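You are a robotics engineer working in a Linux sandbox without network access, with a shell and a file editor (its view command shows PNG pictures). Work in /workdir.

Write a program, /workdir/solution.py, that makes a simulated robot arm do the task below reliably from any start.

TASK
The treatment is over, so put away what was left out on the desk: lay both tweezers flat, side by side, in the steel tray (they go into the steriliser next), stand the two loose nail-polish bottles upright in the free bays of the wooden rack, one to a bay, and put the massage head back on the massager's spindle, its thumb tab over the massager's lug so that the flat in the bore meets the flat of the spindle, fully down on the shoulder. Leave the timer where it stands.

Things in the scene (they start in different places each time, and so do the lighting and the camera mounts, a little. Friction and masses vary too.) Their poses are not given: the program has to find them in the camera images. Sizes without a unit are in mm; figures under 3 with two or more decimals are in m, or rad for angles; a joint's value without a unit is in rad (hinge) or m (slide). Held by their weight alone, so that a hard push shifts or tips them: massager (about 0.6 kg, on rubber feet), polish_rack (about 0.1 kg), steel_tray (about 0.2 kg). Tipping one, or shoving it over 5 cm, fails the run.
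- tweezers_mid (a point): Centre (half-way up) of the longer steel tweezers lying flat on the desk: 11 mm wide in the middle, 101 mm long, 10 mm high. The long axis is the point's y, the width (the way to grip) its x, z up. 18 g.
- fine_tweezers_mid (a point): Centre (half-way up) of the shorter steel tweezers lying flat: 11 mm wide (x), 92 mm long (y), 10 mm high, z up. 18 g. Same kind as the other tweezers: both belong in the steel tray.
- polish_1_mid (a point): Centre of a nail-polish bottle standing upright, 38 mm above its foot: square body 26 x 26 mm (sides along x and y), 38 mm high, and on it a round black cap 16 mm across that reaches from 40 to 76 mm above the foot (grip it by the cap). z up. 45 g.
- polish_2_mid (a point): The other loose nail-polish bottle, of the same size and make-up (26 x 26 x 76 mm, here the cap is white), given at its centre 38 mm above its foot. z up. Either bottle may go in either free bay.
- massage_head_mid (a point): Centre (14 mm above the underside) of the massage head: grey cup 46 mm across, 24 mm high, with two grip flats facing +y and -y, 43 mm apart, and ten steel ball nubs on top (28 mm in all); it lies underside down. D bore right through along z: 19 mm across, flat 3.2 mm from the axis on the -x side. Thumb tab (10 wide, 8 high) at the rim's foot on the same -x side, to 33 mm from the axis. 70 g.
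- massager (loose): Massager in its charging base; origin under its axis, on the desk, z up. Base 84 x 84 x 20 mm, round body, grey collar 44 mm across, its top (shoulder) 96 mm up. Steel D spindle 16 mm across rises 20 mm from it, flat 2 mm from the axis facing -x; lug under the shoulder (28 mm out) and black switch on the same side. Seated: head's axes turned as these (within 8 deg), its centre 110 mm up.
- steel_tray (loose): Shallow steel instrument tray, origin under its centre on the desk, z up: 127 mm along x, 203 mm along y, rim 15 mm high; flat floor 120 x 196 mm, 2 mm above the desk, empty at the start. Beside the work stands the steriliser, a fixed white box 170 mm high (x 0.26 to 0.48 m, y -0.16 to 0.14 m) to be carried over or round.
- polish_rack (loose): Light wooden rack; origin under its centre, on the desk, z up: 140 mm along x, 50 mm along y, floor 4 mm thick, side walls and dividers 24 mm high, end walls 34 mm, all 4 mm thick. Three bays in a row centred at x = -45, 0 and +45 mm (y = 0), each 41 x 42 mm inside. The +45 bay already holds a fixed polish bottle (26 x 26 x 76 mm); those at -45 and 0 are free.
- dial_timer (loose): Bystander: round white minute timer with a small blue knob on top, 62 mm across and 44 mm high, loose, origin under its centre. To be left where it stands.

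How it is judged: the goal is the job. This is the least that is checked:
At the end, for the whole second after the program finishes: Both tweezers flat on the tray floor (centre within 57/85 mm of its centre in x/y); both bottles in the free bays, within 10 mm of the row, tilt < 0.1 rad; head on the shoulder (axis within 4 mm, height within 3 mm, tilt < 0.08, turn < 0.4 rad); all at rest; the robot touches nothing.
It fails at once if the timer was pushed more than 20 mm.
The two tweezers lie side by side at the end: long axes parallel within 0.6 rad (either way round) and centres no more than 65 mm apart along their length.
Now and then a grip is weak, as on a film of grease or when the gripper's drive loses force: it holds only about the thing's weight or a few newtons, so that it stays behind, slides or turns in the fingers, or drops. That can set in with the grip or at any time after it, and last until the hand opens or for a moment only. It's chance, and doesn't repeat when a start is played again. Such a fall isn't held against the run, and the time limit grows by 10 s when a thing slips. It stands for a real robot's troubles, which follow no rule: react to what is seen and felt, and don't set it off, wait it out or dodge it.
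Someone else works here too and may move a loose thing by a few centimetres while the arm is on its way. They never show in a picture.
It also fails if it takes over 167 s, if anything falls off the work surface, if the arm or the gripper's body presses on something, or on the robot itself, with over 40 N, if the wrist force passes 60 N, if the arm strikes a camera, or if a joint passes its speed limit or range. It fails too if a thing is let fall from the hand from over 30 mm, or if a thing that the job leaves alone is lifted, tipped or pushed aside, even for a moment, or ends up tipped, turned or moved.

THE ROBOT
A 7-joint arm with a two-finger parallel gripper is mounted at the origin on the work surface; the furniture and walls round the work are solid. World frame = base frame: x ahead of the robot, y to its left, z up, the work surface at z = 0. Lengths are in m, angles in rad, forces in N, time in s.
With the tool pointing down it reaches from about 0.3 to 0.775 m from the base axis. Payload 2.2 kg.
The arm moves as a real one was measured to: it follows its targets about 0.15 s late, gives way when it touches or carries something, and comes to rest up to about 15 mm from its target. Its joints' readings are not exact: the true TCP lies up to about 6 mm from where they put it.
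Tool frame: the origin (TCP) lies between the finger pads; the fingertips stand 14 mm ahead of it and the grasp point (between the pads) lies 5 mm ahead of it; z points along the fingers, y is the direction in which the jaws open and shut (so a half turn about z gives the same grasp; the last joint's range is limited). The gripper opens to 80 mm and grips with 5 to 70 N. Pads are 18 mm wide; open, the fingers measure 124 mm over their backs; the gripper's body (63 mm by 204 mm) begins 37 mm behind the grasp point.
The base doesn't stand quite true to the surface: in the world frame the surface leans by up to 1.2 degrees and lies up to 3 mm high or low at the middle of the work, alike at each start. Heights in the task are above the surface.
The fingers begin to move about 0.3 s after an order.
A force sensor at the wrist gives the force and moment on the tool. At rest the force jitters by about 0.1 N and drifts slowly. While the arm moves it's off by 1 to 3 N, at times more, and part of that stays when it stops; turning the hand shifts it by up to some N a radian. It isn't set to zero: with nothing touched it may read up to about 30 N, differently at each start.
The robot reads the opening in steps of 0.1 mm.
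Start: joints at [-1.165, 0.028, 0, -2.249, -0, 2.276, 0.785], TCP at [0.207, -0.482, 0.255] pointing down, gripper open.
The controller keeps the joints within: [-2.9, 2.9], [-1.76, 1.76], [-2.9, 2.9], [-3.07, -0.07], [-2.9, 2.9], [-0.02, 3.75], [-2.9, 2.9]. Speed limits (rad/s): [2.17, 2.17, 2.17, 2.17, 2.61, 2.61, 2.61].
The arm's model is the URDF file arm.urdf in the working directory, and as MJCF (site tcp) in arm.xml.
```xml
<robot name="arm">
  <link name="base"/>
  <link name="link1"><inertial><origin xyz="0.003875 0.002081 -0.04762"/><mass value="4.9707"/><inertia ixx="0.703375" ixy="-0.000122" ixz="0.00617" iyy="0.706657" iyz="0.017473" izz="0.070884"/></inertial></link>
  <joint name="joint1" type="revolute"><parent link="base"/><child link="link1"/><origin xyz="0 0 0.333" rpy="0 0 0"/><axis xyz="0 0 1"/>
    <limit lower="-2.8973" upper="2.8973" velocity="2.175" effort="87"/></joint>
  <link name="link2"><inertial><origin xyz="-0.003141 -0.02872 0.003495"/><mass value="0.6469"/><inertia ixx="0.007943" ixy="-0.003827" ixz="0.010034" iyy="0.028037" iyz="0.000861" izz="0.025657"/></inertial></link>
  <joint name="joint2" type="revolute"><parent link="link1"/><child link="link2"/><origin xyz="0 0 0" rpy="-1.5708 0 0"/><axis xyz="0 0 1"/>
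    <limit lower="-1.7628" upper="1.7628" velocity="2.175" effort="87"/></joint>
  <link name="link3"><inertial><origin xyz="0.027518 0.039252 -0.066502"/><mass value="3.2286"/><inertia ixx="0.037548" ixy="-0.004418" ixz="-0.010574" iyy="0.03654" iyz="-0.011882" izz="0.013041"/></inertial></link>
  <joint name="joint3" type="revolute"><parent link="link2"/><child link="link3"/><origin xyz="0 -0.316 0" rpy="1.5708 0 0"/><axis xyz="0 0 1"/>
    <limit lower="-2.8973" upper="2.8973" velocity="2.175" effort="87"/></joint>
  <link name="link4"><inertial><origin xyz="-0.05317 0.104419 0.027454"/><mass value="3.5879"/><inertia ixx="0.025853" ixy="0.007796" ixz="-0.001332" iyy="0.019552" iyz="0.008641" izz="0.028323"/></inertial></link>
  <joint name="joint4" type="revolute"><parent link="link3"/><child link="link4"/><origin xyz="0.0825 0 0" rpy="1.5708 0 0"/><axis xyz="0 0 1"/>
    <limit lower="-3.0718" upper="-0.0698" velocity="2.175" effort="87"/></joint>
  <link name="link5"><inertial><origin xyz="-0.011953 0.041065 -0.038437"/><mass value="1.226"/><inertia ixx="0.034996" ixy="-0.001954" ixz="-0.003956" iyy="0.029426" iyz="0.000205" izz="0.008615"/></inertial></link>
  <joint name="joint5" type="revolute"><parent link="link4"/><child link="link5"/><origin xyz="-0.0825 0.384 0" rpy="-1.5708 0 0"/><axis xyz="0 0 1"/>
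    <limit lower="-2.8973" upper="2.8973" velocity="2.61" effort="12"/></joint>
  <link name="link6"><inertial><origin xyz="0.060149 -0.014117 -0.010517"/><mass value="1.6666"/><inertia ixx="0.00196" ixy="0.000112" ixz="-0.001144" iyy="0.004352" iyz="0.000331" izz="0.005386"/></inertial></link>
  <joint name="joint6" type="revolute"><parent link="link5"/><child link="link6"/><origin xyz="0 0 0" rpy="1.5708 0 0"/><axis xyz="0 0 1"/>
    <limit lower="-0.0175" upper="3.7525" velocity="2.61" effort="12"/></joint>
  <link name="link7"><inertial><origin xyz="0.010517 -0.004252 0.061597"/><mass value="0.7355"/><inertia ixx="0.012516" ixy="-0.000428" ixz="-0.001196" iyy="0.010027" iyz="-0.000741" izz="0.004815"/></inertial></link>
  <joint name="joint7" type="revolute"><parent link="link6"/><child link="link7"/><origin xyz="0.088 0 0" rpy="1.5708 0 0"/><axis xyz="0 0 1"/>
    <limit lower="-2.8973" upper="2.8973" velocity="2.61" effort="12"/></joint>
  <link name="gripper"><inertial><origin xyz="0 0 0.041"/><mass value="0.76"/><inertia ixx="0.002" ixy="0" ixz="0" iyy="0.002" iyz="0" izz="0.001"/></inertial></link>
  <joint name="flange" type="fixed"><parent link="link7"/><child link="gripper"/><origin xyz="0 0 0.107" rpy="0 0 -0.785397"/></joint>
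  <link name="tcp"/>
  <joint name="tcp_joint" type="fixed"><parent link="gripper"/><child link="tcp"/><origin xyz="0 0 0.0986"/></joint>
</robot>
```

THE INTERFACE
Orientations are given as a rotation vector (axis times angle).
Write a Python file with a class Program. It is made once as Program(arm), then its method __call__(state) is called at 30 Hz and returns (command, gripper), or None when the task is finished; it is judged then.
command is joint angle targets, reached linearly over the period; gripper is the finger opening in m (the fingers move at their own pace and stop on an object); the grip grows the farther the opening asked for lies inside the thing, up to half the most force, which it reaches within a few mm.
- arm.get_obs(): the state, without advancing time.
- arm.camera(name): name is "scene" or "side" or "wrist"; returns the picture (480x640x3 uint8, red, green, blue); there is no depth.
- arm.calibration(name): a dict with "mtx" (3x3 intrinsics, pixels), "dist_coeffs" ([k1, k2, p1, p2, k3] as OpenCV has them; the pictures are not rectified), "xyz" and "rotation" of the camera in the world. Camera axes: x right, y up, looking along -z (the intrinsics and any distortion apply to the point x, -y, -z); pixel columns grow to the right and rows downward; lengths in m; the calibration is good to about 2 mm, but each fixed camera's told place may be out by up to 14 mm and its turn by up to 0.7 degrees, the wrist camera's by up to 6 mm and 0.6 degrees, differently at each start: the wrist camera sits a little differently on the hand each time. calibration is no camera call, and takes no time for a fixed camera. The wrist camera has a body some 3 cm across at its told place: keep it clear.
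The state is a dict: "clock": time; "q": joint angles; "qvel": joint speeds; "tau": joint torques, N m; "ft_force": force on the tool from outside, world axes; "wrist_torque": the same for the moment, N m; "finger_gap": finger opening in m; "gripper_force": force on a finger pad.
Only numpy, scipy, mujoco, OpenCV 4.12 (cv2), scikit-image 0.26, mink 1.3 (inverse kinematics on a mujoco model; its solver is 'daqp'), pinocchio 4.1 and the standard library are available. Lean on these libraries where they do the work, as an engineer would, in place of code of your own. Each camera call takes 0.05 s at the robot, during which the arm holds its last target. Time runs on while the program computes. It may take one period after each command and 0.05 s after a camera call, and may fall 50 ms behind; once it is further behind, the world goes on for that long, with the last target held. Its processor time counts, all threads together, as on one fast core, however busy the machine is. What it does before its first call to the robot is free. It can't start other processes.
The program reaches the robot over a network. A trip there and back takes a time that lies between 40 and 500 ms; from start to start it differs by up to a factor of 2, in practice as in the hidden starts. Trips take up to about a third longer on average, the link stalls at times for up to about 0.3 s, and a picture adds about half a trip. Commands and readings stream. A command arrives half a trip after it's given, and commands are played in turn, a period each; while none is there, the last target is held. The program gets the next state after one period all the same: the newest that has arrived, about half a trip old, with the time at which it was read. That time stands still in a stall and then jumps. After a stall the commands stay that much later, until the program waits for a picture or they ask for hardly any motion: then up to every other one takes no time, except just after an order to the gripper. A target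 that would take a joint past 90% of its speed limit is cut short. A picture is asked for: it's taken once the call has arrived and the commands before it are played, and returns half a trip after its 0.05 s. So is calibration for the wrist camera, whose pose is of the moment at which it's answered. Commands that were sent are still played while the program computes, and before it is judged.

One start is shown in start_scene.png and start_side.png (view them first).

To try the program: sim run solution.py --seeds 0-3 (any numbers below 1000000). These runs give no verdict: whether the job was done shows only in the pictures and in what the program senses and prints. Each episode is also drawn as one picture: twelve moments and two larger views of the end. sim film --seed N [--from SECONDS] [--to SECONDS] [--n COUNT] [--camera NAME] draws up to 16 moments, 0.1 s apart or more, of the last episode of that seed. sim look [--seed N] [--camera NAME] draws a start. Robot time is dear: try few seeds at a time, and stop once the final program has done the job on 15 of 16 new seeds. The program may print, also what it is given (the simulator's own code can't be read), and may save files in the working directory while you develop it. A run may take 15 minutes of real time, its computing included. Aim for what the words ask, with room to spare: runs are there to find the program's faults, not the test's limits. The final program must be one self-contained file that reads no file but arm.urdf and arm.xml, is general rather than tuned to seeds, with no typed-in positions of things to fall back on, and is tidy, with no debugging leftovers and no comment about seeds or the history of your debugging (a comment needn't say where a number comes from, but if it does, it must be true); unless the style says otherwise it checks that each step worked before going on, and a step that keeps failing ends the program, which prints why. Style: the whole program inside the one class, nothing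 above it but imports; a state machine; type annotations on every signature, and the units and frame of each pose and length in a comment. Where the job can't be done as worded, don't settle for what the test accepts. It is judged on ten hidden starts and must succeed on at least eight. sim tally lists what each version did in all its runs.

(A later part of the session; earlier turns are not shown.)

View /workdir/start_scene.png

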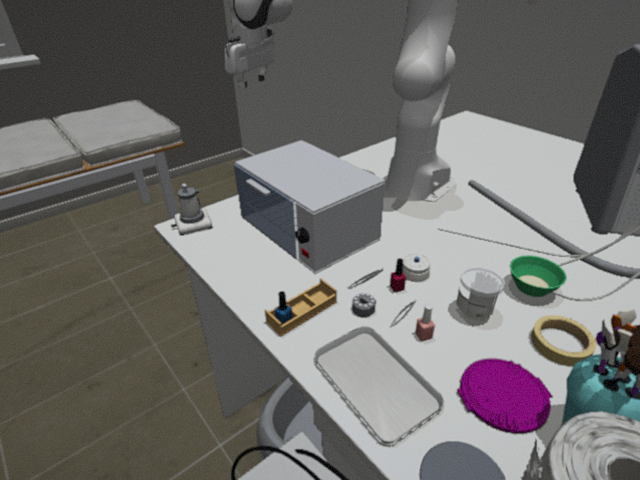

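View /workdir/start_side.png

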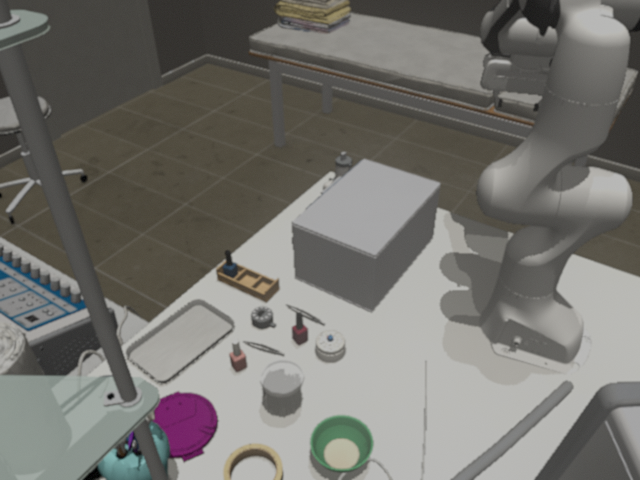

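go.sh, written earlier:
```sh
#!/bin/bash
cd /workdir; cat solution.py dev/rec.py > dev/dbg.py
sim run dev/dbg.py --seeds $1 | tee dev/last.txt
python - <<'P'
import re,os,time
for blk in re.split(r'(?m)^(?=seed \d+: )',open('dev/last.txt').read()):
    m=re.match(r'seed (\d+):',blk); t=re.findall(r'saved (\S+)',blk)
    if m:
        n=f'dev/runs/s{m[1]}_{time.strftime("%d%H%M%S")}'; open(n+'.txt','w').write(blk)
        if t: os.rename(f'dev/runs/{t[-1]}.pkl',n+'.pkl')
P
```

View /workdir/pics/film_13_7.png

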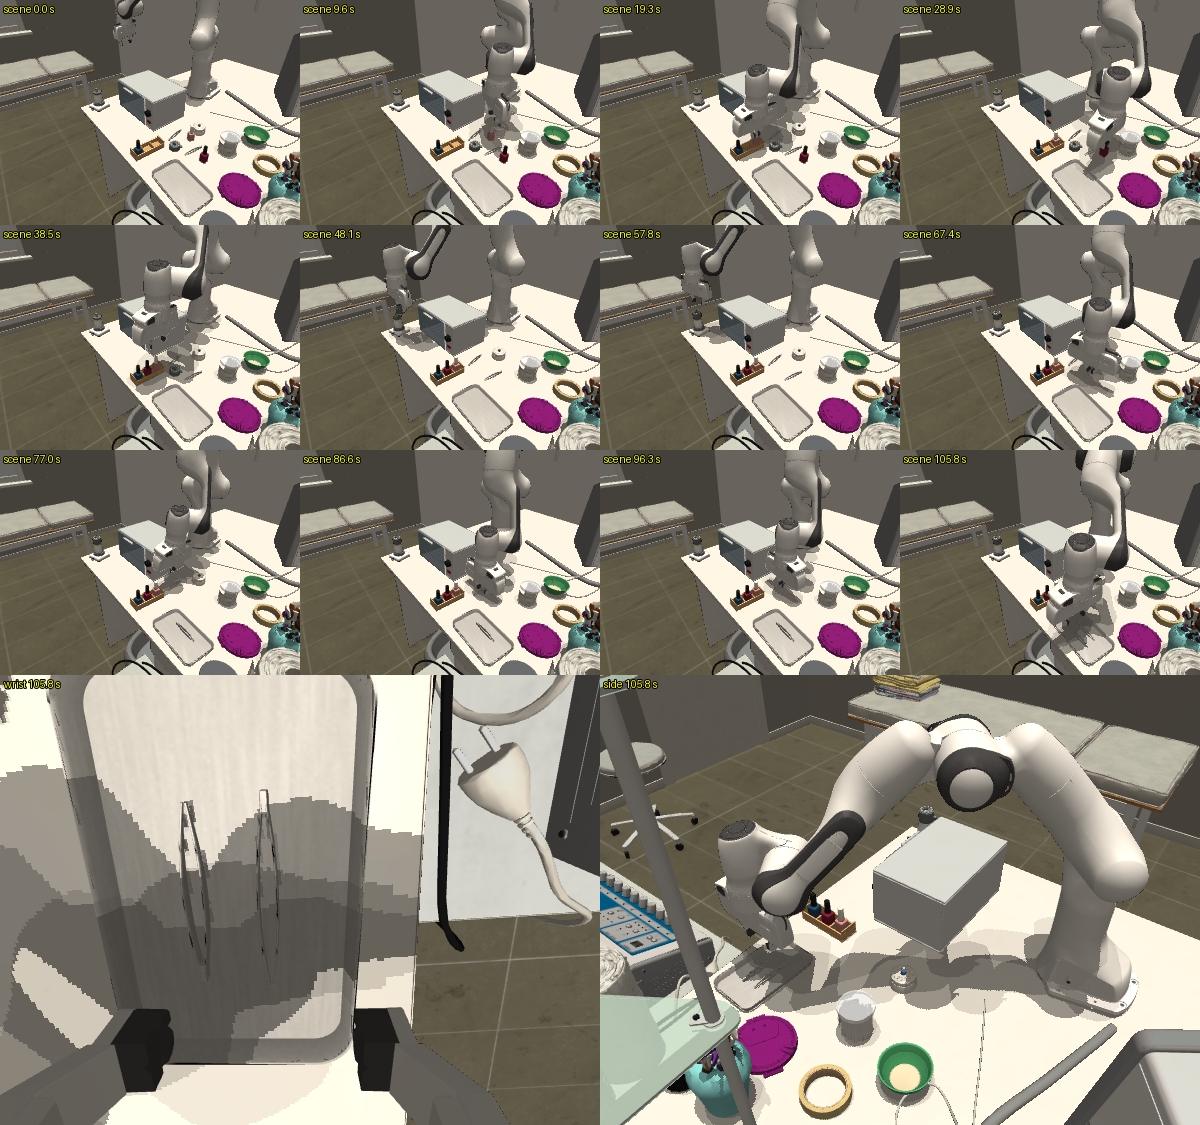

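```bash
cd /workdir && OMP_NUM_THREADS=1 python dev/shots.py 7 58 76; cat dev/shots.py
```

View /workdir/dev/m.png

```bash
cd /workdir && dev/go.sh 40-43
```

```text
import sys,glob; sys.path.insert(0,'dev'); sys.path.insert(0,'.')
import numpy as np,cv2,pickle
from vis import grid
from types import SimpleNamespace as N
from solution import Program
from sur import Sur
np.set_printoptions(precision=2,suppress=True,linewidth=200)
cal=pickle.load(open('/workdir/dev/p2_11.pkl','rb'))['cal']
def prog(d):
    S=Sur(); S.calibration=lambda n:cal; P=Program(S); P.mount=d['mount']; return P
def run(seed): return pickle.load(open(sorted(glob.glob(f'/workdir/dev/runs/s{seed}_*.pkl'))[-1],'rb'))
def restore(P,s):
    P.obs=s['obs']; P.things=[N(**t) for t in s['things']]; P.job=next((t for t in P.things if t.name==s['job']),None); P.held=s['held']; P.goal=s['goal']; P.stance=s['stance']
    return P.make_view(s['im'],P.hand_pose(),s['obs']['finger_gap'])
if __name__=='__main__':
    d=run(sys.argv[1]); P=prog(d); out=[]; t0,t1=(float(sys.argv[2]),float(sys.argv[3])) if len(sys.argv)>2 else (0,999)
    S=[s for s in d['shots'] if t0<=s['obs']['clock']<=t1]; big=len(S)<=9
    for s in S:
        v=restore(P,s); im=(255*(s['im'][...,::-1]/255.)**.8).astype(np.uint8)
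        for t in P.things:
            T=v.hand@P.held if t is P.job and P.held is not None else t.pose
            if P.apart(T,v.hand)<.25:
                for p in P.shapes[t.kind][:1]:
                    for u in P.silhouette(v,P.placed(T,p[0])): cv2.circle(im,tuple(np.round(u).astype(int)),1,(0,255,0),-1)
        if not big: im=cv2.resize(im,(384,288),interpolation=cv2.INTER_AREA)
        cv2.putText(im,f"{s['obs']['clock']:.1f} {s['state']} {s['job']}",(4,14),0,.5,(0,255,255)); out.append(im)
    cv2.imwrite('dev/m.png',grid(out,3 if big else 5))
```

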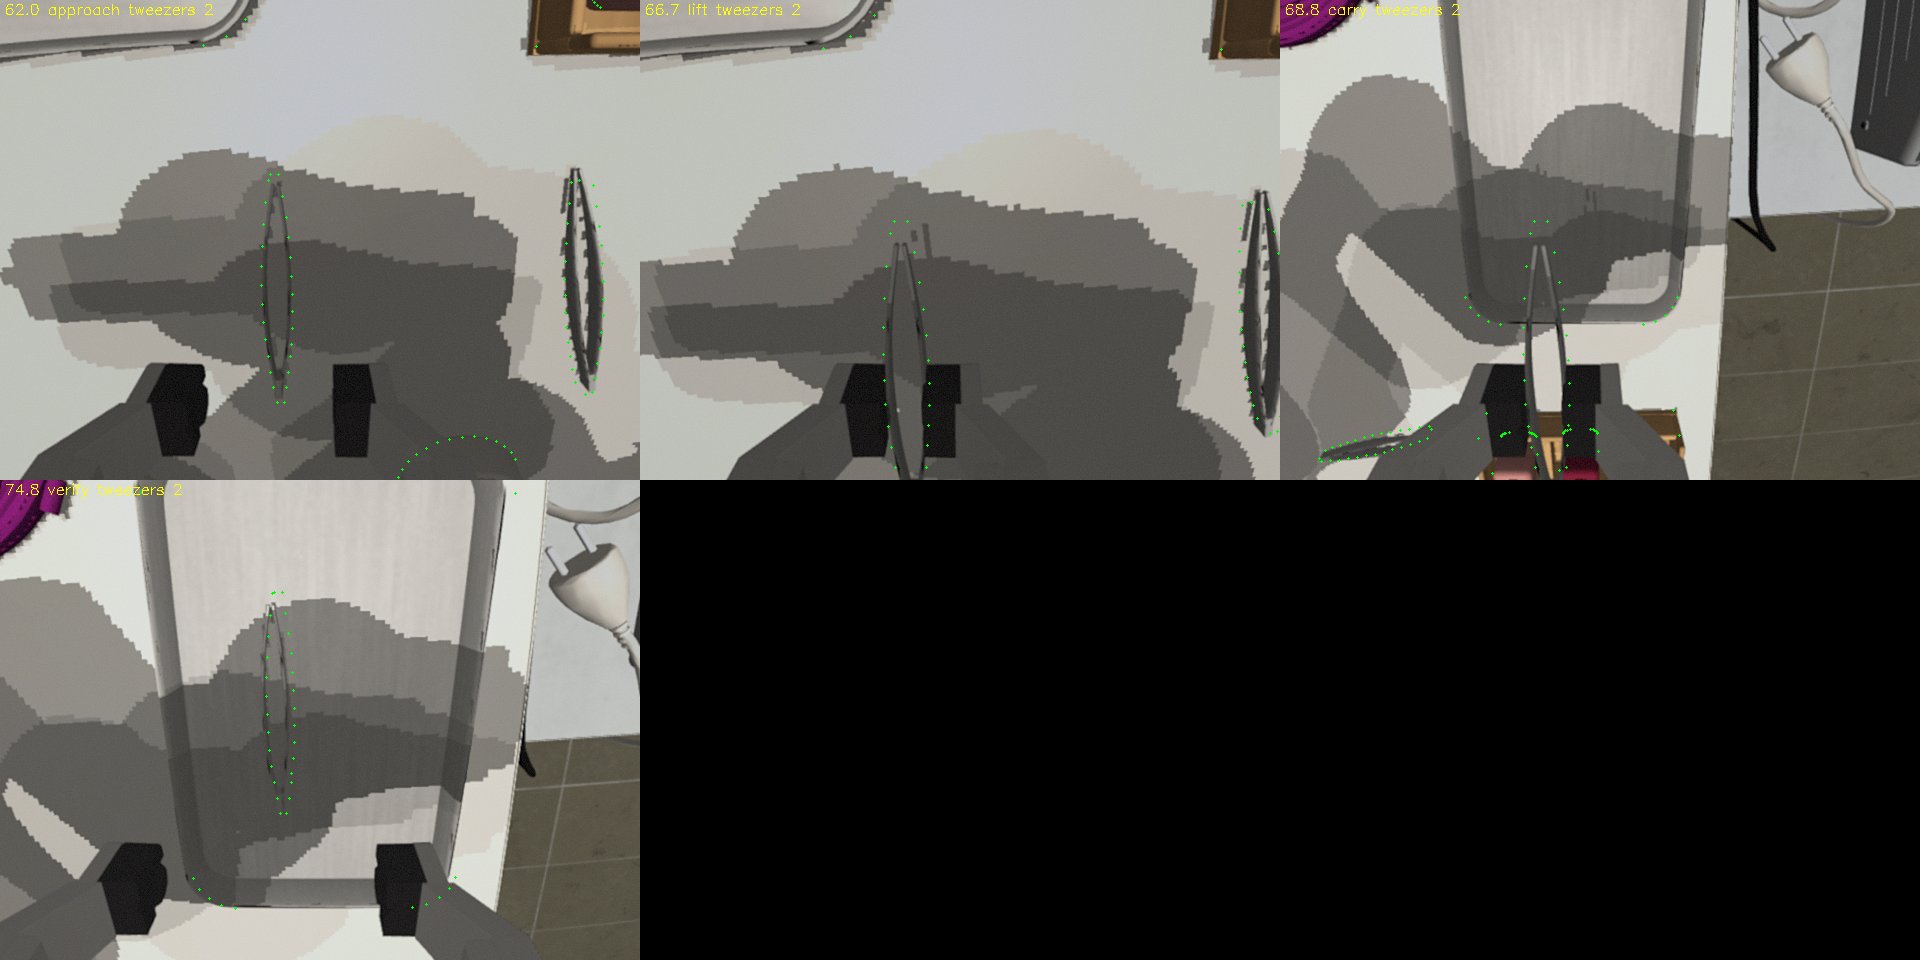

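```text
seed 40: ran (100.66 s, 4.73 s of it while the program computed)
  peaks (forces smoothed over 0.04 s; joint_speed as a share of its limit): {'wrist_N': 7.68, 'joint_speed': 0.64}
  printed:
    saved 2277012_2704
      survey 6.7 [tray 558,416,3.04:0.84] [rack ] [rack 546,-232,-0.07:0.96] [mass 553,214,-0.12:0.78] [time 279,255,0.00:1.00] [bott 353,272,-0.13:0.86 444,271,0.02:0.65] [head 398,393,-0.21:0.57] [twee 378,209,3.05:0.98 395,335,3.05:0.96]
      approach 2.6 [bott 353,272,-0.13:0.87] room 12 yaw -0.13
      grasp 2.9 gap 14.7 F 35
      lift 0.9 [held 1.3,-0.3,-60.1 y-0.00 p0.016:0.78]
      carry 5.3 [held 0.6,-0.2,-60.2 y-0.00 p0.025:0.86] [rack 547,-232,-0.07:0.96]
      place 3.7 [touch +0.6]
      release 1.4
    24.9 s: bottle 1 is in its place.
      verify 1.1 [fit 0.2,0.1,0.5 y0.01:0.80]
      approach 3.3 [bott 444,271,0.10:0.77] room 12 yaw 0.10
      grasp 3.0 gap 14.9 F 35
      lift 1.0 [held 0.8,0.2,-60.1 y-0.00 p-0.006:0.80]
      carry 4.1 [held 0.9,0.3,-60.1 y-0.01 p-0.011:0.78] [rack 547,-232,-0.07:0.91]
      place 3.5 [touch +0.6]
      release 1.5
    42.1 s: bottle 2 is in its place.
      verify 0.9 [fit -0.8,-0.8,-0.6 y0.02:0.93]
      approach 4.1 [head 399,392,-0.12:0.79] room 9 yaw -0.12
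      grasp 2.8 gap 43.1 F 35
      lift 1.0 [held 0.1,-0.2,-19.2 y0.01 p0.009:0.67]
      carry 2.5 [held -0.1,-0.1,-19.3 y0.01 p0.013:0.66] [mass 554,214,-0.12:0.74]
      place 6.5 [touch +0.8] [held -0.1,-0.1,-19.3 y0.01 p0.013:0.56]
      release 2.1
    62.0 s: head is in its place.
      verify 0.9 [fit 0.0,0.7,0.4 y-0.01:0.68]
      approach 2.1 [twee 394,336,3.05:0.93] room 12 yaw -0.09
      grasp 3.7 [touch -0.5] gap 10.3 F 35
      lift 1.0
      carry 2.3 [tray 559,414,3.04:0.80]
      place 3.6 [touch +0.5]
      release 1.3
    76.8 s: tweezers 2 is in its place.
      verify 0.9 [twee 538,417,1.48:0.86] [fit -14.6,19.0,-2.0 y-1.57:0.76]
      nudge 6.5 [twee 380,208,3.05:0.92]
      approach 2.6 [twee 378,259,0.00:0.92] room 8 yaw 0.00
      grasp 3.6 [touch -0.6] gap 10.3 F 35
      lift 1.0
      carry 2.4 [tray 556,415,3.04:0.79]
      place 3.6 [touch +0.7]
      release 1.3
    98.9 s: tweezers 1 is in its place.
      verify 1.0 [twee 570,413,1.48:0.86 537,418,1.48:0.76] [fit 13.8,16.9,-2.0 y1.57:0.75]
    99.2 s: everything is put away.
      choose 0.7
    saved 2277012_2704
seed 41: ran (108.63 s, 4.98 s of it while the program computed)
  peaks (forces smoothed over 0.04 s; joint_speed as a share of its limit): {'wrist_N': 8.26, 'joint_speed': 0.63}; upsets: ['tweezers was moved 15 mm at 4.8 s']
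  printed:
    saved 2277011_2708
      survey 6.9 [tray 561,417,0.09:0.77] [rack ] [rack 532,-234,0.08:0.97] [mass 556,206,0.10:0.74] [time 279,261,0.00:1.00] [bott 442,276,0.22:0.83 355,275,-0.14:0.78] [head 395,396,0.43:0.69] [twee 378,320,0.17:0.95 384,212,3.05:0.92]
      approach 2.5 [bott 443,276,0.23:0.76] room 12 yaw 0.23
      grasp 3.0 gap 14.7 F 35
    13.2 s, lift bottle 1: the grip has gone weak
      lift 0.8
      ** force 6.2 at 13.2 in put_back
      ** force 35.0 at 13.3 in put_back
      put_back 1.5
      back_off 1.6
      search 0.3 [bott 443,276,0.24:0.78]
      approach 1.2 [bott 443,276,0.24:0.78] room 12 yaw 0.24
      grasp 2.9 gap 14.7 F 35
      lift 0.9 [held 1.8,-0.2,-59.2 y-0.00 p-0.011:0.90]
      carry 5.0 [held 1.5,-0.2,-59.2 y-0.00 p-0.005:0.90] [rack 534,-233,0.08:0.95]
      place 3.7 [touch +1.3]
      release 1.5
    33.1 s: bottle 1 is in its place.
      verify 0.9 [fit -0.1,-0.4,1.6 y0.00:0.81]
      approach 3.5 [bott 356,275,-0.21:0.80] room 12 yaw -0.21
      grasp 2.9 gap 14.8 F 35
      lift 0.9 [held 0.7,0.1,-60.0 y0.00 p-0.006:0.91]
      ** force 14.7 at 41.4 in carry
      ** force 35.0 at 41.5 in carry
      carry 4.5 [held 1.0,-0.1,-63.8 y-0.01 p-0.014:0.84] [rack 533,-235,0.08:0.95]
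      place 3.6 [touch +0.6]
      release 1.4
    51.1 s: bottle 2 is in its place.
      verify 1.1 [fit -0.9,-1.2,-0.6 y0.02:0.94]
      approach 4.1 [head 397,397,0.43:0.67] room 8 yaw 0.43
      grasp 2.7 gap 43.0 F 35
      lift 1.0 [held -4.5,-0.1,-19.3 y-0.00 p0.009:0.64]
      carry 2.7 [held -4.6,-0.0,-19.4 y-0.01 p0.012:0.64] [mass 556,205,0.09:0.73]
      place 5.3 [touch +1.0] [held -4.5,-0.1,-19.4 y-0.01 p0.011:0.51]
      release 2.1
    69.8 s: head is in its place.
      verify 0.9 [fit -0.6,-0.2,0.4 y-0.02:0.63]
      approach 2.2 [twee 376,319,0.17:0.84] room 5 yaw 0.17
      grasp 3.8 [touch -0.6] gap 10.3 F 35
      lift 1.0
      carry 2.1 [tray 564,417,0.08:0.73]
      place 3.7 [touch +0.8]
      release 1.3
    84.7 s: tweezers 1 is in its place.
      verify 1.0 [twee 579,425,1.66:0.87] [fit 20.0,18.9,-2.0 y-1.57:0.58]
      nudge 6.5 [twee 386,212,3.05:0.99]
      approach 2.6 [twee 386,259,0.00:0.86] room 9 yaw 3.14
      grasp 3.8 [touch -0.5] gap 10.3 F 35
      lift 1.0
      carry 2.1 [tray 561,417,0.08:0.71]
      place 3.7 [touch +0.6]
      release 1.2
    106.8 s: tweezers 2 is in its place.
      verify 1.0 [twee 537,422,1.66:0.69 574,428,1.66:0.63] [fit 26.0,22.0,-2.0 y1.57:0.57]
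    107.1 s: everything is put away.
      choose 0.8
    saved 2277011_2708
seed 42: ran (72.43 s, 3.26 s of it while the program computed)
  peaks (forces smoothed over 0.04 s; joint_speed as a share of its limit): {'wrist_N': 7.21, 'joint_speed': 0.63}
  printed:
    saved 2277012_2707
      survey 6.8 [tray 560,404,0.06:0.80] [rack 544,214,0.09:0.98] [mass ] [mass 525,-237,0.24:0.82] [time 282,250,0.00:1.00] [bott 406,395,-0.13:0.79 442,272,-0.26:0.74] [head 355,277,0.20:0.58] [twee 380,336,0.09:0.97 398,211,0.00:0.97]
      approach 2.5 [bott 406,396,-0.14:0.84] room 12 yaw -0.14
      grasp 3.0 gap 14.8 F 35
      lift 0.9 [held 0.7,-0.0,-60.2 y0.01 p-0.000:0.89]
      carry 2.6 [held 1.2,0.3,-59.4 y0.01 p-0.022:0.89] [rack 542,215,0.09:0.96]
      place 3.6 [touch +1.1]
      release 1.5
    22.2 s: bottle 1 is in its place.
      verify 0.9 [fit -0.5,0.3,1.2 y0.02:0.72]
      approach 1.6 [bott 441,273,-0.27:0.87] <tweezers 1 moved 5> room 12 yaw 1.30
      grasp 2.9 gap 14.7 F 35
      lift 1.0 [held -0.3,-0.1,-60.3 y-1.57 p-0.000:0.93]
      carry 1.8 [held -0.3,-0.2,-60.3 y-1.57 p-0.002:0.91] [rack 543,214,0.09:0.97]
      place 3.7 [touch +0.3]
      release 1.5
    35.5 s: bottle 2 is in its place.
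      verify 0.9 [fit 0.4,-0.2,-0.2 y0.00:0.88]
      approach 2.4 [twee 377,336,0.09:0.93] room 8 yaw 0.09
      grasp 3.8 [touch -0.5] gap 10.3 F 35
    41.8 s, lift tweezers 1: the grip has gone weak
      lift 0.5
      ** force 14.8 at 41.8 in put_back
      ** force 35.1 at 41.9 in put_back
      put_back 1.3
      back_off 1.4
      search 0.3 [twee 378,335,0.09:0.86]
      approach 1.3 [twee 380,335,0.09:0.90] room 10 yaw 0.09
      grasp 3.6 [touch -0.5] gap 10.3 F 35
      lift 1.0
      carry 2.3 [tray 560,406,0.05:0.87]
      place 3.7 [touch +0.7]
      release 1.3
    59.3 s: tweezers 1 is in its place.
      verify 0.9 [twee 575,408,1.66:0.90] [fit 14.3,19.0,-2.0 y-1.57:0.81]
    61.9 s, nudge tweezers 2: there is no room to get behind it
      nudge 2.7 [twee 396,211,0.00:0.95]
      back_off 1.4
      search 0.3 [twee 396,212,0.00:0.95]
    64.9 s, nudge tweezers 2: there is no room to get behind it
      nudge 1.3 [twee 396,211,0.00:0.92]
      back_off 1.4
      search 0.3 [twee 396,211,0.00:0.93]
    68.0 s, nudge tweezers 2: there is no room to get behind it
      nudge 1.3 [twee 396,212,0.00:0.92]
      back_off 1.4
      search 0.3 [twee 398,211,0.00:0.94]
    70.9 s, nudge tweezers 2: there is no room to get behind it
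    Giving up: 'nudge tweezers 2' keeps failing.
      nudge 1.3 [twee 396,211,0.00:0.92]
    saved 2277012_2707
seed 43: ran (74.38 s, 3.42 s of it while the program computed)
  peaks (forces smoothed over 0.04 s; joint_speed as a share of its limit): {'wrist_N': 7.85, 'joint_speed': 0.64}
  printed:
    saved 2277011_2710
      survey 6.8 [tray 559,389,0.08:0.84] [rack 553,204,0.08:0.95] [mass ] [mass 539,-237,-0.18:0.82] [time 280,257,0.00:1.00] [bott 401,391,-0.35:0.81 363,273,-0.20:0.77] [head 439,267,0.42:0.61] [twee 401,335,3.05:0.99 384,211,0.00:0.95]
      approach 2.7 [bott 400,391,-0.35:0.63] room 12 yaw -0.35
      grasp 2.9 gap 14.8 F 35
    12.8 s, lift bottle 1: the grip has gone weak
      lift 0.3
      ** force 11.0 at 12.8 in put_back
      ** force 35.0 at 13.0 in put_back
      put_back 1.0
      back_off 1.6
      search 0.3 [bott 401,391,-0.35:0.64]
      approach 1.3 [bott 401,391,-0.35:0.63] room 12 yaw -0.35
      grasp 3.0 gap 14.7 F 35
      lift 1.0 [held 0.9,0.0,-60.1 y0.01 p0.011:0.84]
      carry 2.9 [held 0.7,0.2,-60.1 y0.01 p0.014:0.83] [rack 552,205,0.08:0.97]
      place 4.5 [touch +0.1]
      release 1.5
    31.3 s: bottle 1 is in its place.
      verify 1.1 [fit -0.1,-0.4,0.8 y-0.03:0.68]
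      approach 1.8 [bott 363,273,-0.29:0.82] room 12 yaw 1.28
      grasp 3.0 gap 14.8 F 35
      lift 0.9 [held 0.0,0.1,-60.3 y-1.56 p-0.006:0.84]
      carry 2.0 [held 0.2,0.0,-60.2 y-1.56 p-0.010:0.84] [rack 553,204,0.08:0.95]
      place 3.6 [touch +0.5]
      release 1.5
    45.0 s: bottle 2 is in its place.
      verify 0.9 [fit -0.1,-0.3,-0.6 y-0.01:0.93]
      approach 2.4 [twee 403,336,3.05:0.87] room 12 yaw -0.09
      grasp 4.0 [touch -0.5] gap 10.3 F 35
      lift 1.0
      carry 2.3 [tray 557,392,0.09:0.85]
      place 4.5 [touch +0.5]
      release 1.4
    61.5 s: tweezers 1 is in its place.
      verify 1.0 [twee 574,389,1.66:0.85] [fit 1.4,-19.0,-2.0 y1.57:0.78]
    63.9 s, nudge tweezers 2: there is no room to get behind it
      nudge 2.4 [twee 383,211,0.00:0.98]
      back_off 1.4
      search 0.3 [twee 384,211,0.00:0.96]
    66.9 s, nudge tweezers 2: there is no room to get behind it
      nudge 1.4 [twee 382,210,0.00:0.98]
      back_off 1.3
      search 0.3 [twee 383,211,0.00:0.98]
    69.8 s, nudge tweezers 2: there is no room to get behind it
      nudge 1.3 [twee 384,211,0.00:0.96]
      back_off 1.4
      search 0.3 [twee 382,210,0.00:0.97]
    72.8 s, nudge tweezers 2: there is no room to get behind it
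    Giving up: 'nudge tweezers 2' keeps failing.
      nudge 1.4 [twee 383,211,0.00:0.98]
    saved 2277011_2710
seed 40 drawn, picture: /workdir/pics/film_17_40.png
seed 41 drawn, picture: /workdir/pics/film_17_41.png
seed 42 drawn, picture: /workdir/pics/film_17_42.png
seed 43 drawn, picture: /workdir/pics/film_17_43.png
4 run
```

```bash
cd /workdir && cat > dev/t7.py <<'E'
import sys; sys.path.insert(0,'dev')
from shots import *
from itertools import product
names=['hand','cam','tipA','finA','tipB','finB','l5a','l5b','l6a','l6b','l7']
def worst(P,stance,op,ign):
    j=P.solve(stance); R=P.robot_solids(j,op,None); out=[]
    O=[('fix%d'%i,[f]) for i,f in enumerate(P.fixtures)]+[(t.name,P.solids_of(t.kind,t.pose)) for t in P.things if all(t is not o for o in ign)]
    for n,r in zip(names,R):
        for on,o in O:
            g=P.gap_between([r],o,0.02)
            if g<0.012: out.append((round(g*1000,1),n,on))
    return P.reaches(j,stance),sorted(out)[:3]
for seed in sys.argv[1:]:
    d=run(seed); P=prog(d); s=[s for s in d['shots'] if s['state']=='verify'][1]; restore(P,s)
    for t in P.things: print(t.name,(t.pose[:3,3]*1000).round(),round(P.yaw_of(t.pose),2))
    h=next(t for t in P.things if t.kind=='head'); home=P.home_of(h); P.job=h
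    for q,ht in product((0,2),(0.019,0.026)):
        it=P.pose_of((0,0,ht),q*np.pi/2); st=P.stance_of(h.pose@it)
        print(q,ht,st,worst(P,st,0.055,[h]))
        se=P.stance_of(home.pose@P.pose_of((0,0,P.SHOULDER))@it); print('   seat',worst(P,se,0.055,[h,home]))
E
OMP_NUM_THREADS=1 python dev/t7.py 42 43 8 7 5
```

```text
tray [560. 404.  -0.] 0.06
rack [543. 214.   0.] 0.09
massager [ 525. -237.    0.] 0.24
timer [284. 252.   0.] 0.0
bottle 1 [498. 209.   5.] 1.69
bottle 2 [543. 214.   4.] -1.48
head [353. 278.  -0.] 0.29
tweezers 1 [382. 337.   0.] 0.09
tweezers 2 [398. 211.   0.] 0.0
0 0.019 [0.35 0.28 0.02 0.29 0.  ] (np.True_, [(2.4, 'hand', 'fix1'), (6.6, 'tipA', 'tweezers 1')])
   seat (np.True_, [(-10.5, 'hand', 'fix0')])
0 0.026 [0.35 0.28 0.03 0.29 0.  ] (np.True_, [(2.4, 'hand', 'fix1'), (6.9, 'tipA', 'tweezers 1')])
   seat (np.True_, [(-10.5, 'hand', 'fix0')])
2 0.019 [ 0.35  0.28  0.02  3.43 -0.  ] (np.True_, [(2.4, 'hand', 'fix1'), (6.6, 'tipB', 'tweezers 1')])
   seat (np.False_, [(-3.8, 'hand', 'fix0')])
2 0.026 [ 0.35  0.28  0.03  3.43 -0.  ] (np.True_, [(2.4, 'hand', 'fix1'), (6.9, 'tipB', 'tweezers 1')])
   seat (np.False_, [(-3.5, 'hand', 'fix0')])
tray [559. 389.  -0.] 0.08
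rack [553. 204.   0.] 0.08
massager [ 539. -237.    0.] -0.18
timer [281. 258.   0.] 0.0
bottle 1 [508. 200.   5.] 1.63
bottle 2 [553. 204.   4.] -1.49
head [439. 268.  -0.] 0.52
tweezers 1 [401. 337.   0.] 3.05
tweezers 2 [385. 213.   0.] 0.0
0 0.019 [ 0.44  0.27  0.02  0.52 -0.  ] (np.True_, [(-12.9, 'hand', 'bottle 1'), (9.8, 'finB', 'rack')])
   seat (np.True_, [])
0 0.026 [ 0.44  0.27  0.03  0.52 -0.  ] (np.True_, [(-12.9, 'hand', 'bottle 1'), (10.0, 'finB', 'rack')])
   seat (np.True_, [])
2 0.019 [0.44 0.27 0.02 3.66 0.  ] (np.True_, [(-12.9, 'hand', 'bottle 1'), (9.8, 'finA', 'rack')])
   seat (np.True_, [])
2 0.026 [0.44 0.27 0.03 3.66 0.  ] (np.True_, [(-12.9, 'hand', 'bottle 1'), (10.0, 'finA', 'rack')])
   seat (np.True_, [])
tray [550. 426.  -0.] 0.08
rack [ 522. -237.    0.] -0.04
massager [557. 206.   0.] -0.1
timer [281. 256.   0.] 0.0
bottle 1 [ 477. -235.    4.] -1.62
bottle 2 [ 522. -237.    4.] -0.04
head [350. 270.  -0.] -0.48
tweezers 1 [392. 227.   0.] 3.05
tweezers 2 [390. 333.   0.] 0.17
0 0.019 [ 0.35  0.27  0.02 -0.48 -0.  ] (np.True_, [(-1.4, 'tipB', 'tweezers 1'), (9.9, 'tipA', 'tweezers 2'), (11.0, 'hand', 'timer')])
   seat (np.True_, [])
0 0.026 [ 0.35  0.27  0.03 -0.48 -0.  ] (np.True_, [(np.float64(2.0), 'tipB', 'tweezers 1'), (10.1, 'tipA', 'tweezers 2')])
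   seat (np.True_, [])
2 0.019 [0.35 0.27 0.02 2.67 0.  ] (np.True_, [(-1.4, 'tipA', 'tweezers 1'), (9.9, 'tipB', 'tweezers 2'), (11.0, 'hand', 'timer')])
   seat (np.True_, [])
2 0.026 [0.35 0.27 0.03 2.67 0.  ] (np.True_, [(2.0, 'tipA', 'tweezers 1'), (10.1, 'tipB', 'tweezers 2')])
   seat (np.True_, [])
tray [555. 422.  -0.] 3.09
rack [547. 213.   0.] -0.03
massager [ 556. -236.    0.] 0.26
timer [280. 255.   0.] 0.0
bottle 1 [502. 214.   5.] 1.53
bottle 2 [547. 213.   4.] 1.54
head [445. 272.  -0.] -0.46
tweezers 1 [386. 212.   0.] 0.17
tweezers 2 [396. 333.   0.] 3.05
0 0.019 [ 0.45  0.27  0.02 -0.46 -0.  ] (np.True_, [(-3.4, 'cam', 'bottle 1'), (3.4, 'tipB', 'tweezers 1')])
   seat (np.True_, [])
0 0.026 [ 0.45  0.27  0.03 -0.46 -0.  ] (np.True_, [(3.6, 'cam', 'bottle 1'), (4.0, 'tipB', 'tweezers 1')])
   seat (np.True_, [])
2 0.019 [0.45 0.27 0.02 2.68 0.  ] (np.True_, [(3.4, 'tipA', 'tweezers 1')])
   seat (np.False_, [])
2 0.026 [0.45 0.27 0.03 2.68 0.  ] (np.True_, [(4.0, 'tipA', 'tweezers 1')])
   seat (np.False_, [])
tray [561. 420.  -0.] -0.05
rack [ 519. -229.    0.] -0.05
massager [541. 206.   0.] -0.36
timer [282. 272.   0.] 0.0
bottle 1 [ 474. -226.    4.] -1.62
bottle 2 [ 519. -229.    4.] -0.05
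head [451. 269.  -0.] 0.13
tweezers 1 [400. 217.   0.] 0.0
tweezers 2 [394. 334.   0.] 3.05
0 0.019 [0.45 0.27 0.02 0.13 0.  ] (np.True_, [(3.8, 'tipB', 'tweezers 1')])
   seat (np.True_, [(-3.9, 'hand', 'fix0')])
0 0.026 [0.45 0.27 0.03 0.13 0.  ] (np.True_, [(4.3, 'tipB', 'tweezers 1')])
   seat (np.True_, [(-3.9, 'hand', 'fix0')])
2 0.019 [ 0.45  0.27  0.02  3.27 -0.  ] (np.True_, [(3.8, 'tipA', 'tweezers 1')])
   seat (np.True_, [(-3.9, 'hand', 'fix0')])
2 0.026 [ 0.45  0.27  0.03  3.27 -0.  ] (np.True_, [(4.3, 'tipA', 'tweezers 1')])
   seat (np.True_, [(-3.9, 'hand', 'fix0')])
```

```bash
cd /workdir && cat dev/t3.py; cat dev/sur.py | head -70; OMP_NUM_THREADS=1 python -c "
import sys; sys.path.insert(0,'dev')
from shots import *
d=run(42); print(d['mount']*1)
np.set_printoptions(precision=4); print(d['mount'])
"; grep -h "survey" dev/runs/*.txt | cut -c1-300; grep -h upsets dev/runs/*.txt
```

```text
# dry run of planning and motion on the stand-in, with perception replaced by known poses
import sys,time; sys.path.insert(0,'dev'); sys.path.insert(0,'.')
import numpy as np,pickle
from types import SimpleNamespace as N
from sur import Sur
from solution import Program
np.set_printoptions(precision=3,suppress=True,linewidth=200)
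cal=pickle.load(open('dev/p2_11.pkl','rb'))['cal']
S=Sur(); S.calibration=lambda n:cal
t=time.time(); P=Program(S); print('init',time.time()-t,P.mount[:3,3],P.stance)
def setup(L):
    P.things=[N(name=k,kind=k.rstrip('12'),pose=P.pose_of((x,y,0),a),done=False) for k,(x,y,a) in L.items()]
A=dict(tray=(.553,.40,-.11),rack=(.556,.2136,-.1),massager=(.544,-.229,.19),timer=(.283,.255,0),bottle1=(.405,.395,.2),bottle2=(.444,.278,-.29),head=(.3496,.274,.12),tweezers1=(.377,.214,.17),tweezers2=(.389,.33,-.17))
B=dict(tray=(.547,.407,-.11),rack=(.5646,-.234,0),massager=(.543,.214,-.29),timer=(.283,.251,0),bottle1=(.351,.273,.29),bottle2=(.396,.393,-.29),head=(.447,.269,-.14),tweezers1=(.383,.203,-.25),tweezers2=(.387,.333,.26))
for L in (A,B):
    setup(L)
    for kind in P.HOME:
        for th in [t for t in P.things if t.kind==kind][::-1]:
            P.job=th; t=time.time(); g=P.plan_grasp(th); print(th.name,g.stance,g.opening,round(g.room,4),round(time.time()-t,3))
            if g.room<.003:
                t=time.time(); n=P.plan_nudge(); print('  nudge',n.start,n.end,n.room,time.time()-t); th.pose=P.stance_pose(n.end)@P.pose_of((.015,-n.aside,-n.end[2]),np.pi/2); g=P.plan_grasp(th); print('  ',g.stance,g.room)
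            P.held=np.linalg.solve(P.stance_pose(g.stance),th.pose); P.stance=P.raised(g.stance,g.stance[2]+.028); P.joints=P.solve(P.stance)
            st=P.plan_goal(); print('   goal',st,P.clearance(st,P.WIDTH[kind]+.012,P.obstacles(th)))
            def mv(*w,speed,limit=0): print('   route',[x.round(3).tolist() for x in w],len(P.timed(w,speed))/30); yield
            P.move=mv; P.obs=dict(P.obs,finger_gap=P.WIDTH[kind]); P.opening=0; t=time.time(); list(P.travel(P.lookout(st[3]))); print('   plan time',round(time.time()-t,3))
            th.pose=P.goal; th.done=True; P.held=None
"""Stand-in for the arm: impedance controller + dry friction + link delay."""
import numpy as np, mujoco, collections
KQ=np.array([40,30,50,25,35,25,10.]);KX=np.array([750]*3+[15]*3);DQ=np.array([4,6,5,5,3,2,1.]);DX=np.array([37]*3+[2]*3)
class Sur:
    def __init__(s,f=(0.7,1.1,0.8,0.9,0.9,0.95,0.5),load=2.0,delay=4,q0=(-1.165,0.028,0,-2.249,0,2.276,0.785),lp=0.03):
        s.m=mujoco.MjModel.from_xml_path('arm.xml'); s.m.dof_frictionloss[:]=f; s.m.opt.timestep=1/600; s.m.opt.noslip_iterations=5
        s.m.dof_solimp[:,:2]=0.9999; s.m.dof_solref[:,0]=0.005
        s.d=mujoco.MjData(s.m); s.d.qpos[:]=q0; s.c=np.array(q0); s.cf=s.c.copy(); s.load=load; s.lp=lp
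        s.cq=collections.deque([s.c]*delay); s.sq=collections.deque([s.state()]*delay)
    def state(s): return dict(clock=s.d.time,q=s.d.qpos.copy(),qvel=s.d.qvel.copy(),ft_force=np.zeros(3),finger_gap=0.08,gripper_force=0.,tau=np.zeros(7),wrist_torque=np.zeros(3))
    def get_obs(s): return s.sq[0]
    def step(s,c):
        s.cq.append(np.array(c)); c=s.cq.popleft(); m,d=s.m,s.d; J=np.zeros((6,7))
        for i in range(20):
            t=s.c+(c-s.c)*(i+1)/20; s.cf+=(t-s.cf)*min(1,m.opt.timestep/s.lp)
            mujoco.mj_step1(m,d); mujoco.mj_jacBody(m,d,J[:3],J[3:],m.nbody-1)
            d.qfrc_applied[:]=d.qfrc_bias+(np.diag(KQ)+J.T*KX@J)@(s.cf-d.qpos)-(np.diag(DQ)+J.T*DX@J)@d.qvel-J[2]*s.load
            mujoco.mj_step2(m,d)
        s.c=c; s.sq.append(s.state()); s.sq.popleft(); return s.sq[0]
if __name__=='__main__':
    import pickle
    np.set_printoptions(precision=1,suppress=True,linewidth=200)
    D=pickle.load(open('dev/p1.pkl','rb')); S=Sur(); last=None
    k=1
    for i,l in enumerate(D['log']):
        st=S.step(l[1])
        if i>10 and i+1<len(D['log']) and D['log'][i+1][0]['clock']-l[0]['clock']>0.5:
            print((st['q']-l[1])*1000,(D['log'][i+1][0]['q']-l[1])*1000)
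[[ 0.   -0.93 -0.36  0.08]
 [-1.    0.   -0.   -0.01]
 [ 0.    0.36 -0.93  0.08]
 [ 0.    0.    0.    1.  ]]
[[ 0.0002 -0.9322 -0.3618  0.0797]
 [-1.      0.0005 -0.0018 -0.0127]
 [ 0.0018  0.3618 -0.9322  0.0775]
 [ 0.      0.      0.      1.    ]]
      survey 6.2 [tray 557,398,3.03:0.75] [rack 556,213,-0.10:0.91] [mass ] [mass 544,-229,0.19:0.57] [time 284,255,0.00:1.00] [bott 444,278,-0.28:0.80 405,396,0.19:0.79] [head 349,274,0.12:0.61] [twee 378,214,0.17:0.98 390,330,2.97:0.96 283,457,2.36:0.75]
      survey 6.7 [tray 558,416,3.04:0.84] [rack ] [rack 546,-232,-0.07:0.96] [mass 553,214,-0.12:0.78] [time 279,255,0.00:1.00] [bott 353,272,-0.13:0.86 444,271,0.02:0.65] [head 398,393,-0.21:0.57] [twee 378,209,3.05:0.98 395,335,3.05:0.96]
      survey 6.9 [tray 561,417,0.09:0.77] [rack ] [rack 532,-234,0.08:0.97] [mass 556,206,0.10:0.74] [time 279,261,0.00:1.00] [bott 442,276,0.22:0.83 355,275,-0.14:0.78] [head 395,396,0.43:0.69] [twee 378,320,0.17:0.95 384,212,3.05:0.92]
      survey 6.8 [tray 560,404,0.06:0.80] [rack 544,214,0.09:0.98] [mass ] [mass 525,-237,0.24:0.82] [time 282,250,0.00:1.00] [bott 406,395,-0.13:0.79 442,272,-0.26:0.74] [head 355,277,0.20:0.58] [twee 380,336,0.09:0.97 398,211,0.00:0.97]
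      survey 6.8 [tray 559,389,0.08:0.84] [rack 553,204,0.08:0.95] [mass ] [mass 539,-237,-0.18:0.82] [time 280,257,0.00:1.00] [bott 401,391,-0.35:0.81 363,273,-0.20:0.77] [head 439,267,0.42:0.61] [twee 401,335,3.05:0.99 384,211,0.00:0.95]
      survey 6.3 [tray 561,420,-0.05:0.67] [rack ] [rack 520,-228,-0.05:0.93] [mass 541,206,-0.36:0.63] [time 281,272,0.00:1.00] [bott 352,277,0.07:0.83 394,395,0.35:0.74] [head ] [head 451,269,0.04:0.51] [twee 389,334,0.00:0.97 400,215,0.00:0.97 422,505,0.17:0.70]
      survey 6.7 [tray 561,420,-0.05:0.78] [rack ] [rack 520,-228,-0.05:0.90] [mass 541,206,-0.36:0.70] [time 281,272,0.00:1.00] [bott 352,277,0.07:0.86 394,395,0.36:0.75] [head ] [head 451,269,0.06:0.53] [twee 400,216,0.00:0.97 389,334,3.05:0.97]
      survey 6.2 [tray 560,411,-0.02:0.47] [rack ] [rack 557,-237,0.08:0.77] [mass 565,214,-1.70:0.59] [time 284,278,0.00:1.00] [bott 405,401,-0.28:0.89 352,271,-0.06:0.82] [head 452,271,0.19:0.48] [twee 404,217,2.97:1.00 384,342,0.09:0.97 278,469,2.36:0.75]
      survey 6.7 [tray 554,401,-0.02:0.73] [rack ] [rack 550,-241,0.08:0.94] [mass 559,210,-0.13:0.79] [time 283,275,0.00:1.00] [bott 349,268,-0.03:0.81 401,394,-0.36:0.72] [head 446,268,0.20:0.61] [twee 400,215,2.97:1.00 382,336,0.09:0.94]
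    6.6 s, survey: the finger pads were not found in the wrist picture
    13.6 s, survey: the finger pads were not found in the wrist picture
      survey 20.2 [tray 557,422,3.09:0.66] [rack 548,210,-0.03:0.94] [mass ] [mass 558,-238,0.27:0.60] [time 280,253,0.00:1.00] [bott 351,270,-0.40:0.82 403,392,0.15:0.81] [head 448,270,-0.45:0.56] [twee 389,209,0.26:0.96 392,332,3.05:0.86 424,503,0.17:0.71]
      survey 6.8 [tray 555,422,3.09:0.78] [rack 545,213,-0.03:0.97] [mass ] [mass 556,-236,0.26:0.71] [time 280,255,0.00:1.00] [bott 349,272,-0.39:0.81 402,393,0.21:0.73] [head 445,272,-0.44:0.69] [twee 388,212,0.26:0.95 398,332,3.05:0.83]
      survey 6.2 [tray 550,427,0.08:0.63] [rack ] [rack 522,-237,-0.04:0.98] [mass 557,206,-1.67:0.59] [time 280,256,0.00:1.00] [bott 440,271,-0.27:0.82 402,394,0.19:0.74] [head 350,270,-0.48:0.60] [twee 382,214,3.05:1.00 389,332,0.17:0.97 424,503,0.17:0.67]
      survey 6.8 [tray 550,426,0.08:0.72] [rack ] [rack 523,-237,-0.04:0.90] [mass 557,206,-0.10:0.72] [time 281,256,0.00:1.00] [bott 440,271,-0.30:0.82 402,394,0.26:0.74] [head 350,270,-0.46:0.65] [twee 380,215,3.05:1.00 389,332,0.17:0.96]
  peaks (forces smoothed over 0.04 s; joint_speed as a share of its limit): {'wrist_N': 8.26, 'joint_speed': 0.63}; upsets: ['tweezers was moved 15 mm at 4.8 s']
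  peaks (forces smoothed over 0.04 s; joint_speed as a share of its limit): {'wrist_N': 6.61, 'joint_speed': 0.63}; upsets: ['tweezers was moved 16 mm at 7.7 s']
  peaks (forces smoothed over 0.04 s; joint_speed as a share of its limit): {'wrist_N': 7.78, 'joint_speed': 0.64}; upsets: ['tweezers was moved 16 mm at 8.4 s']
```

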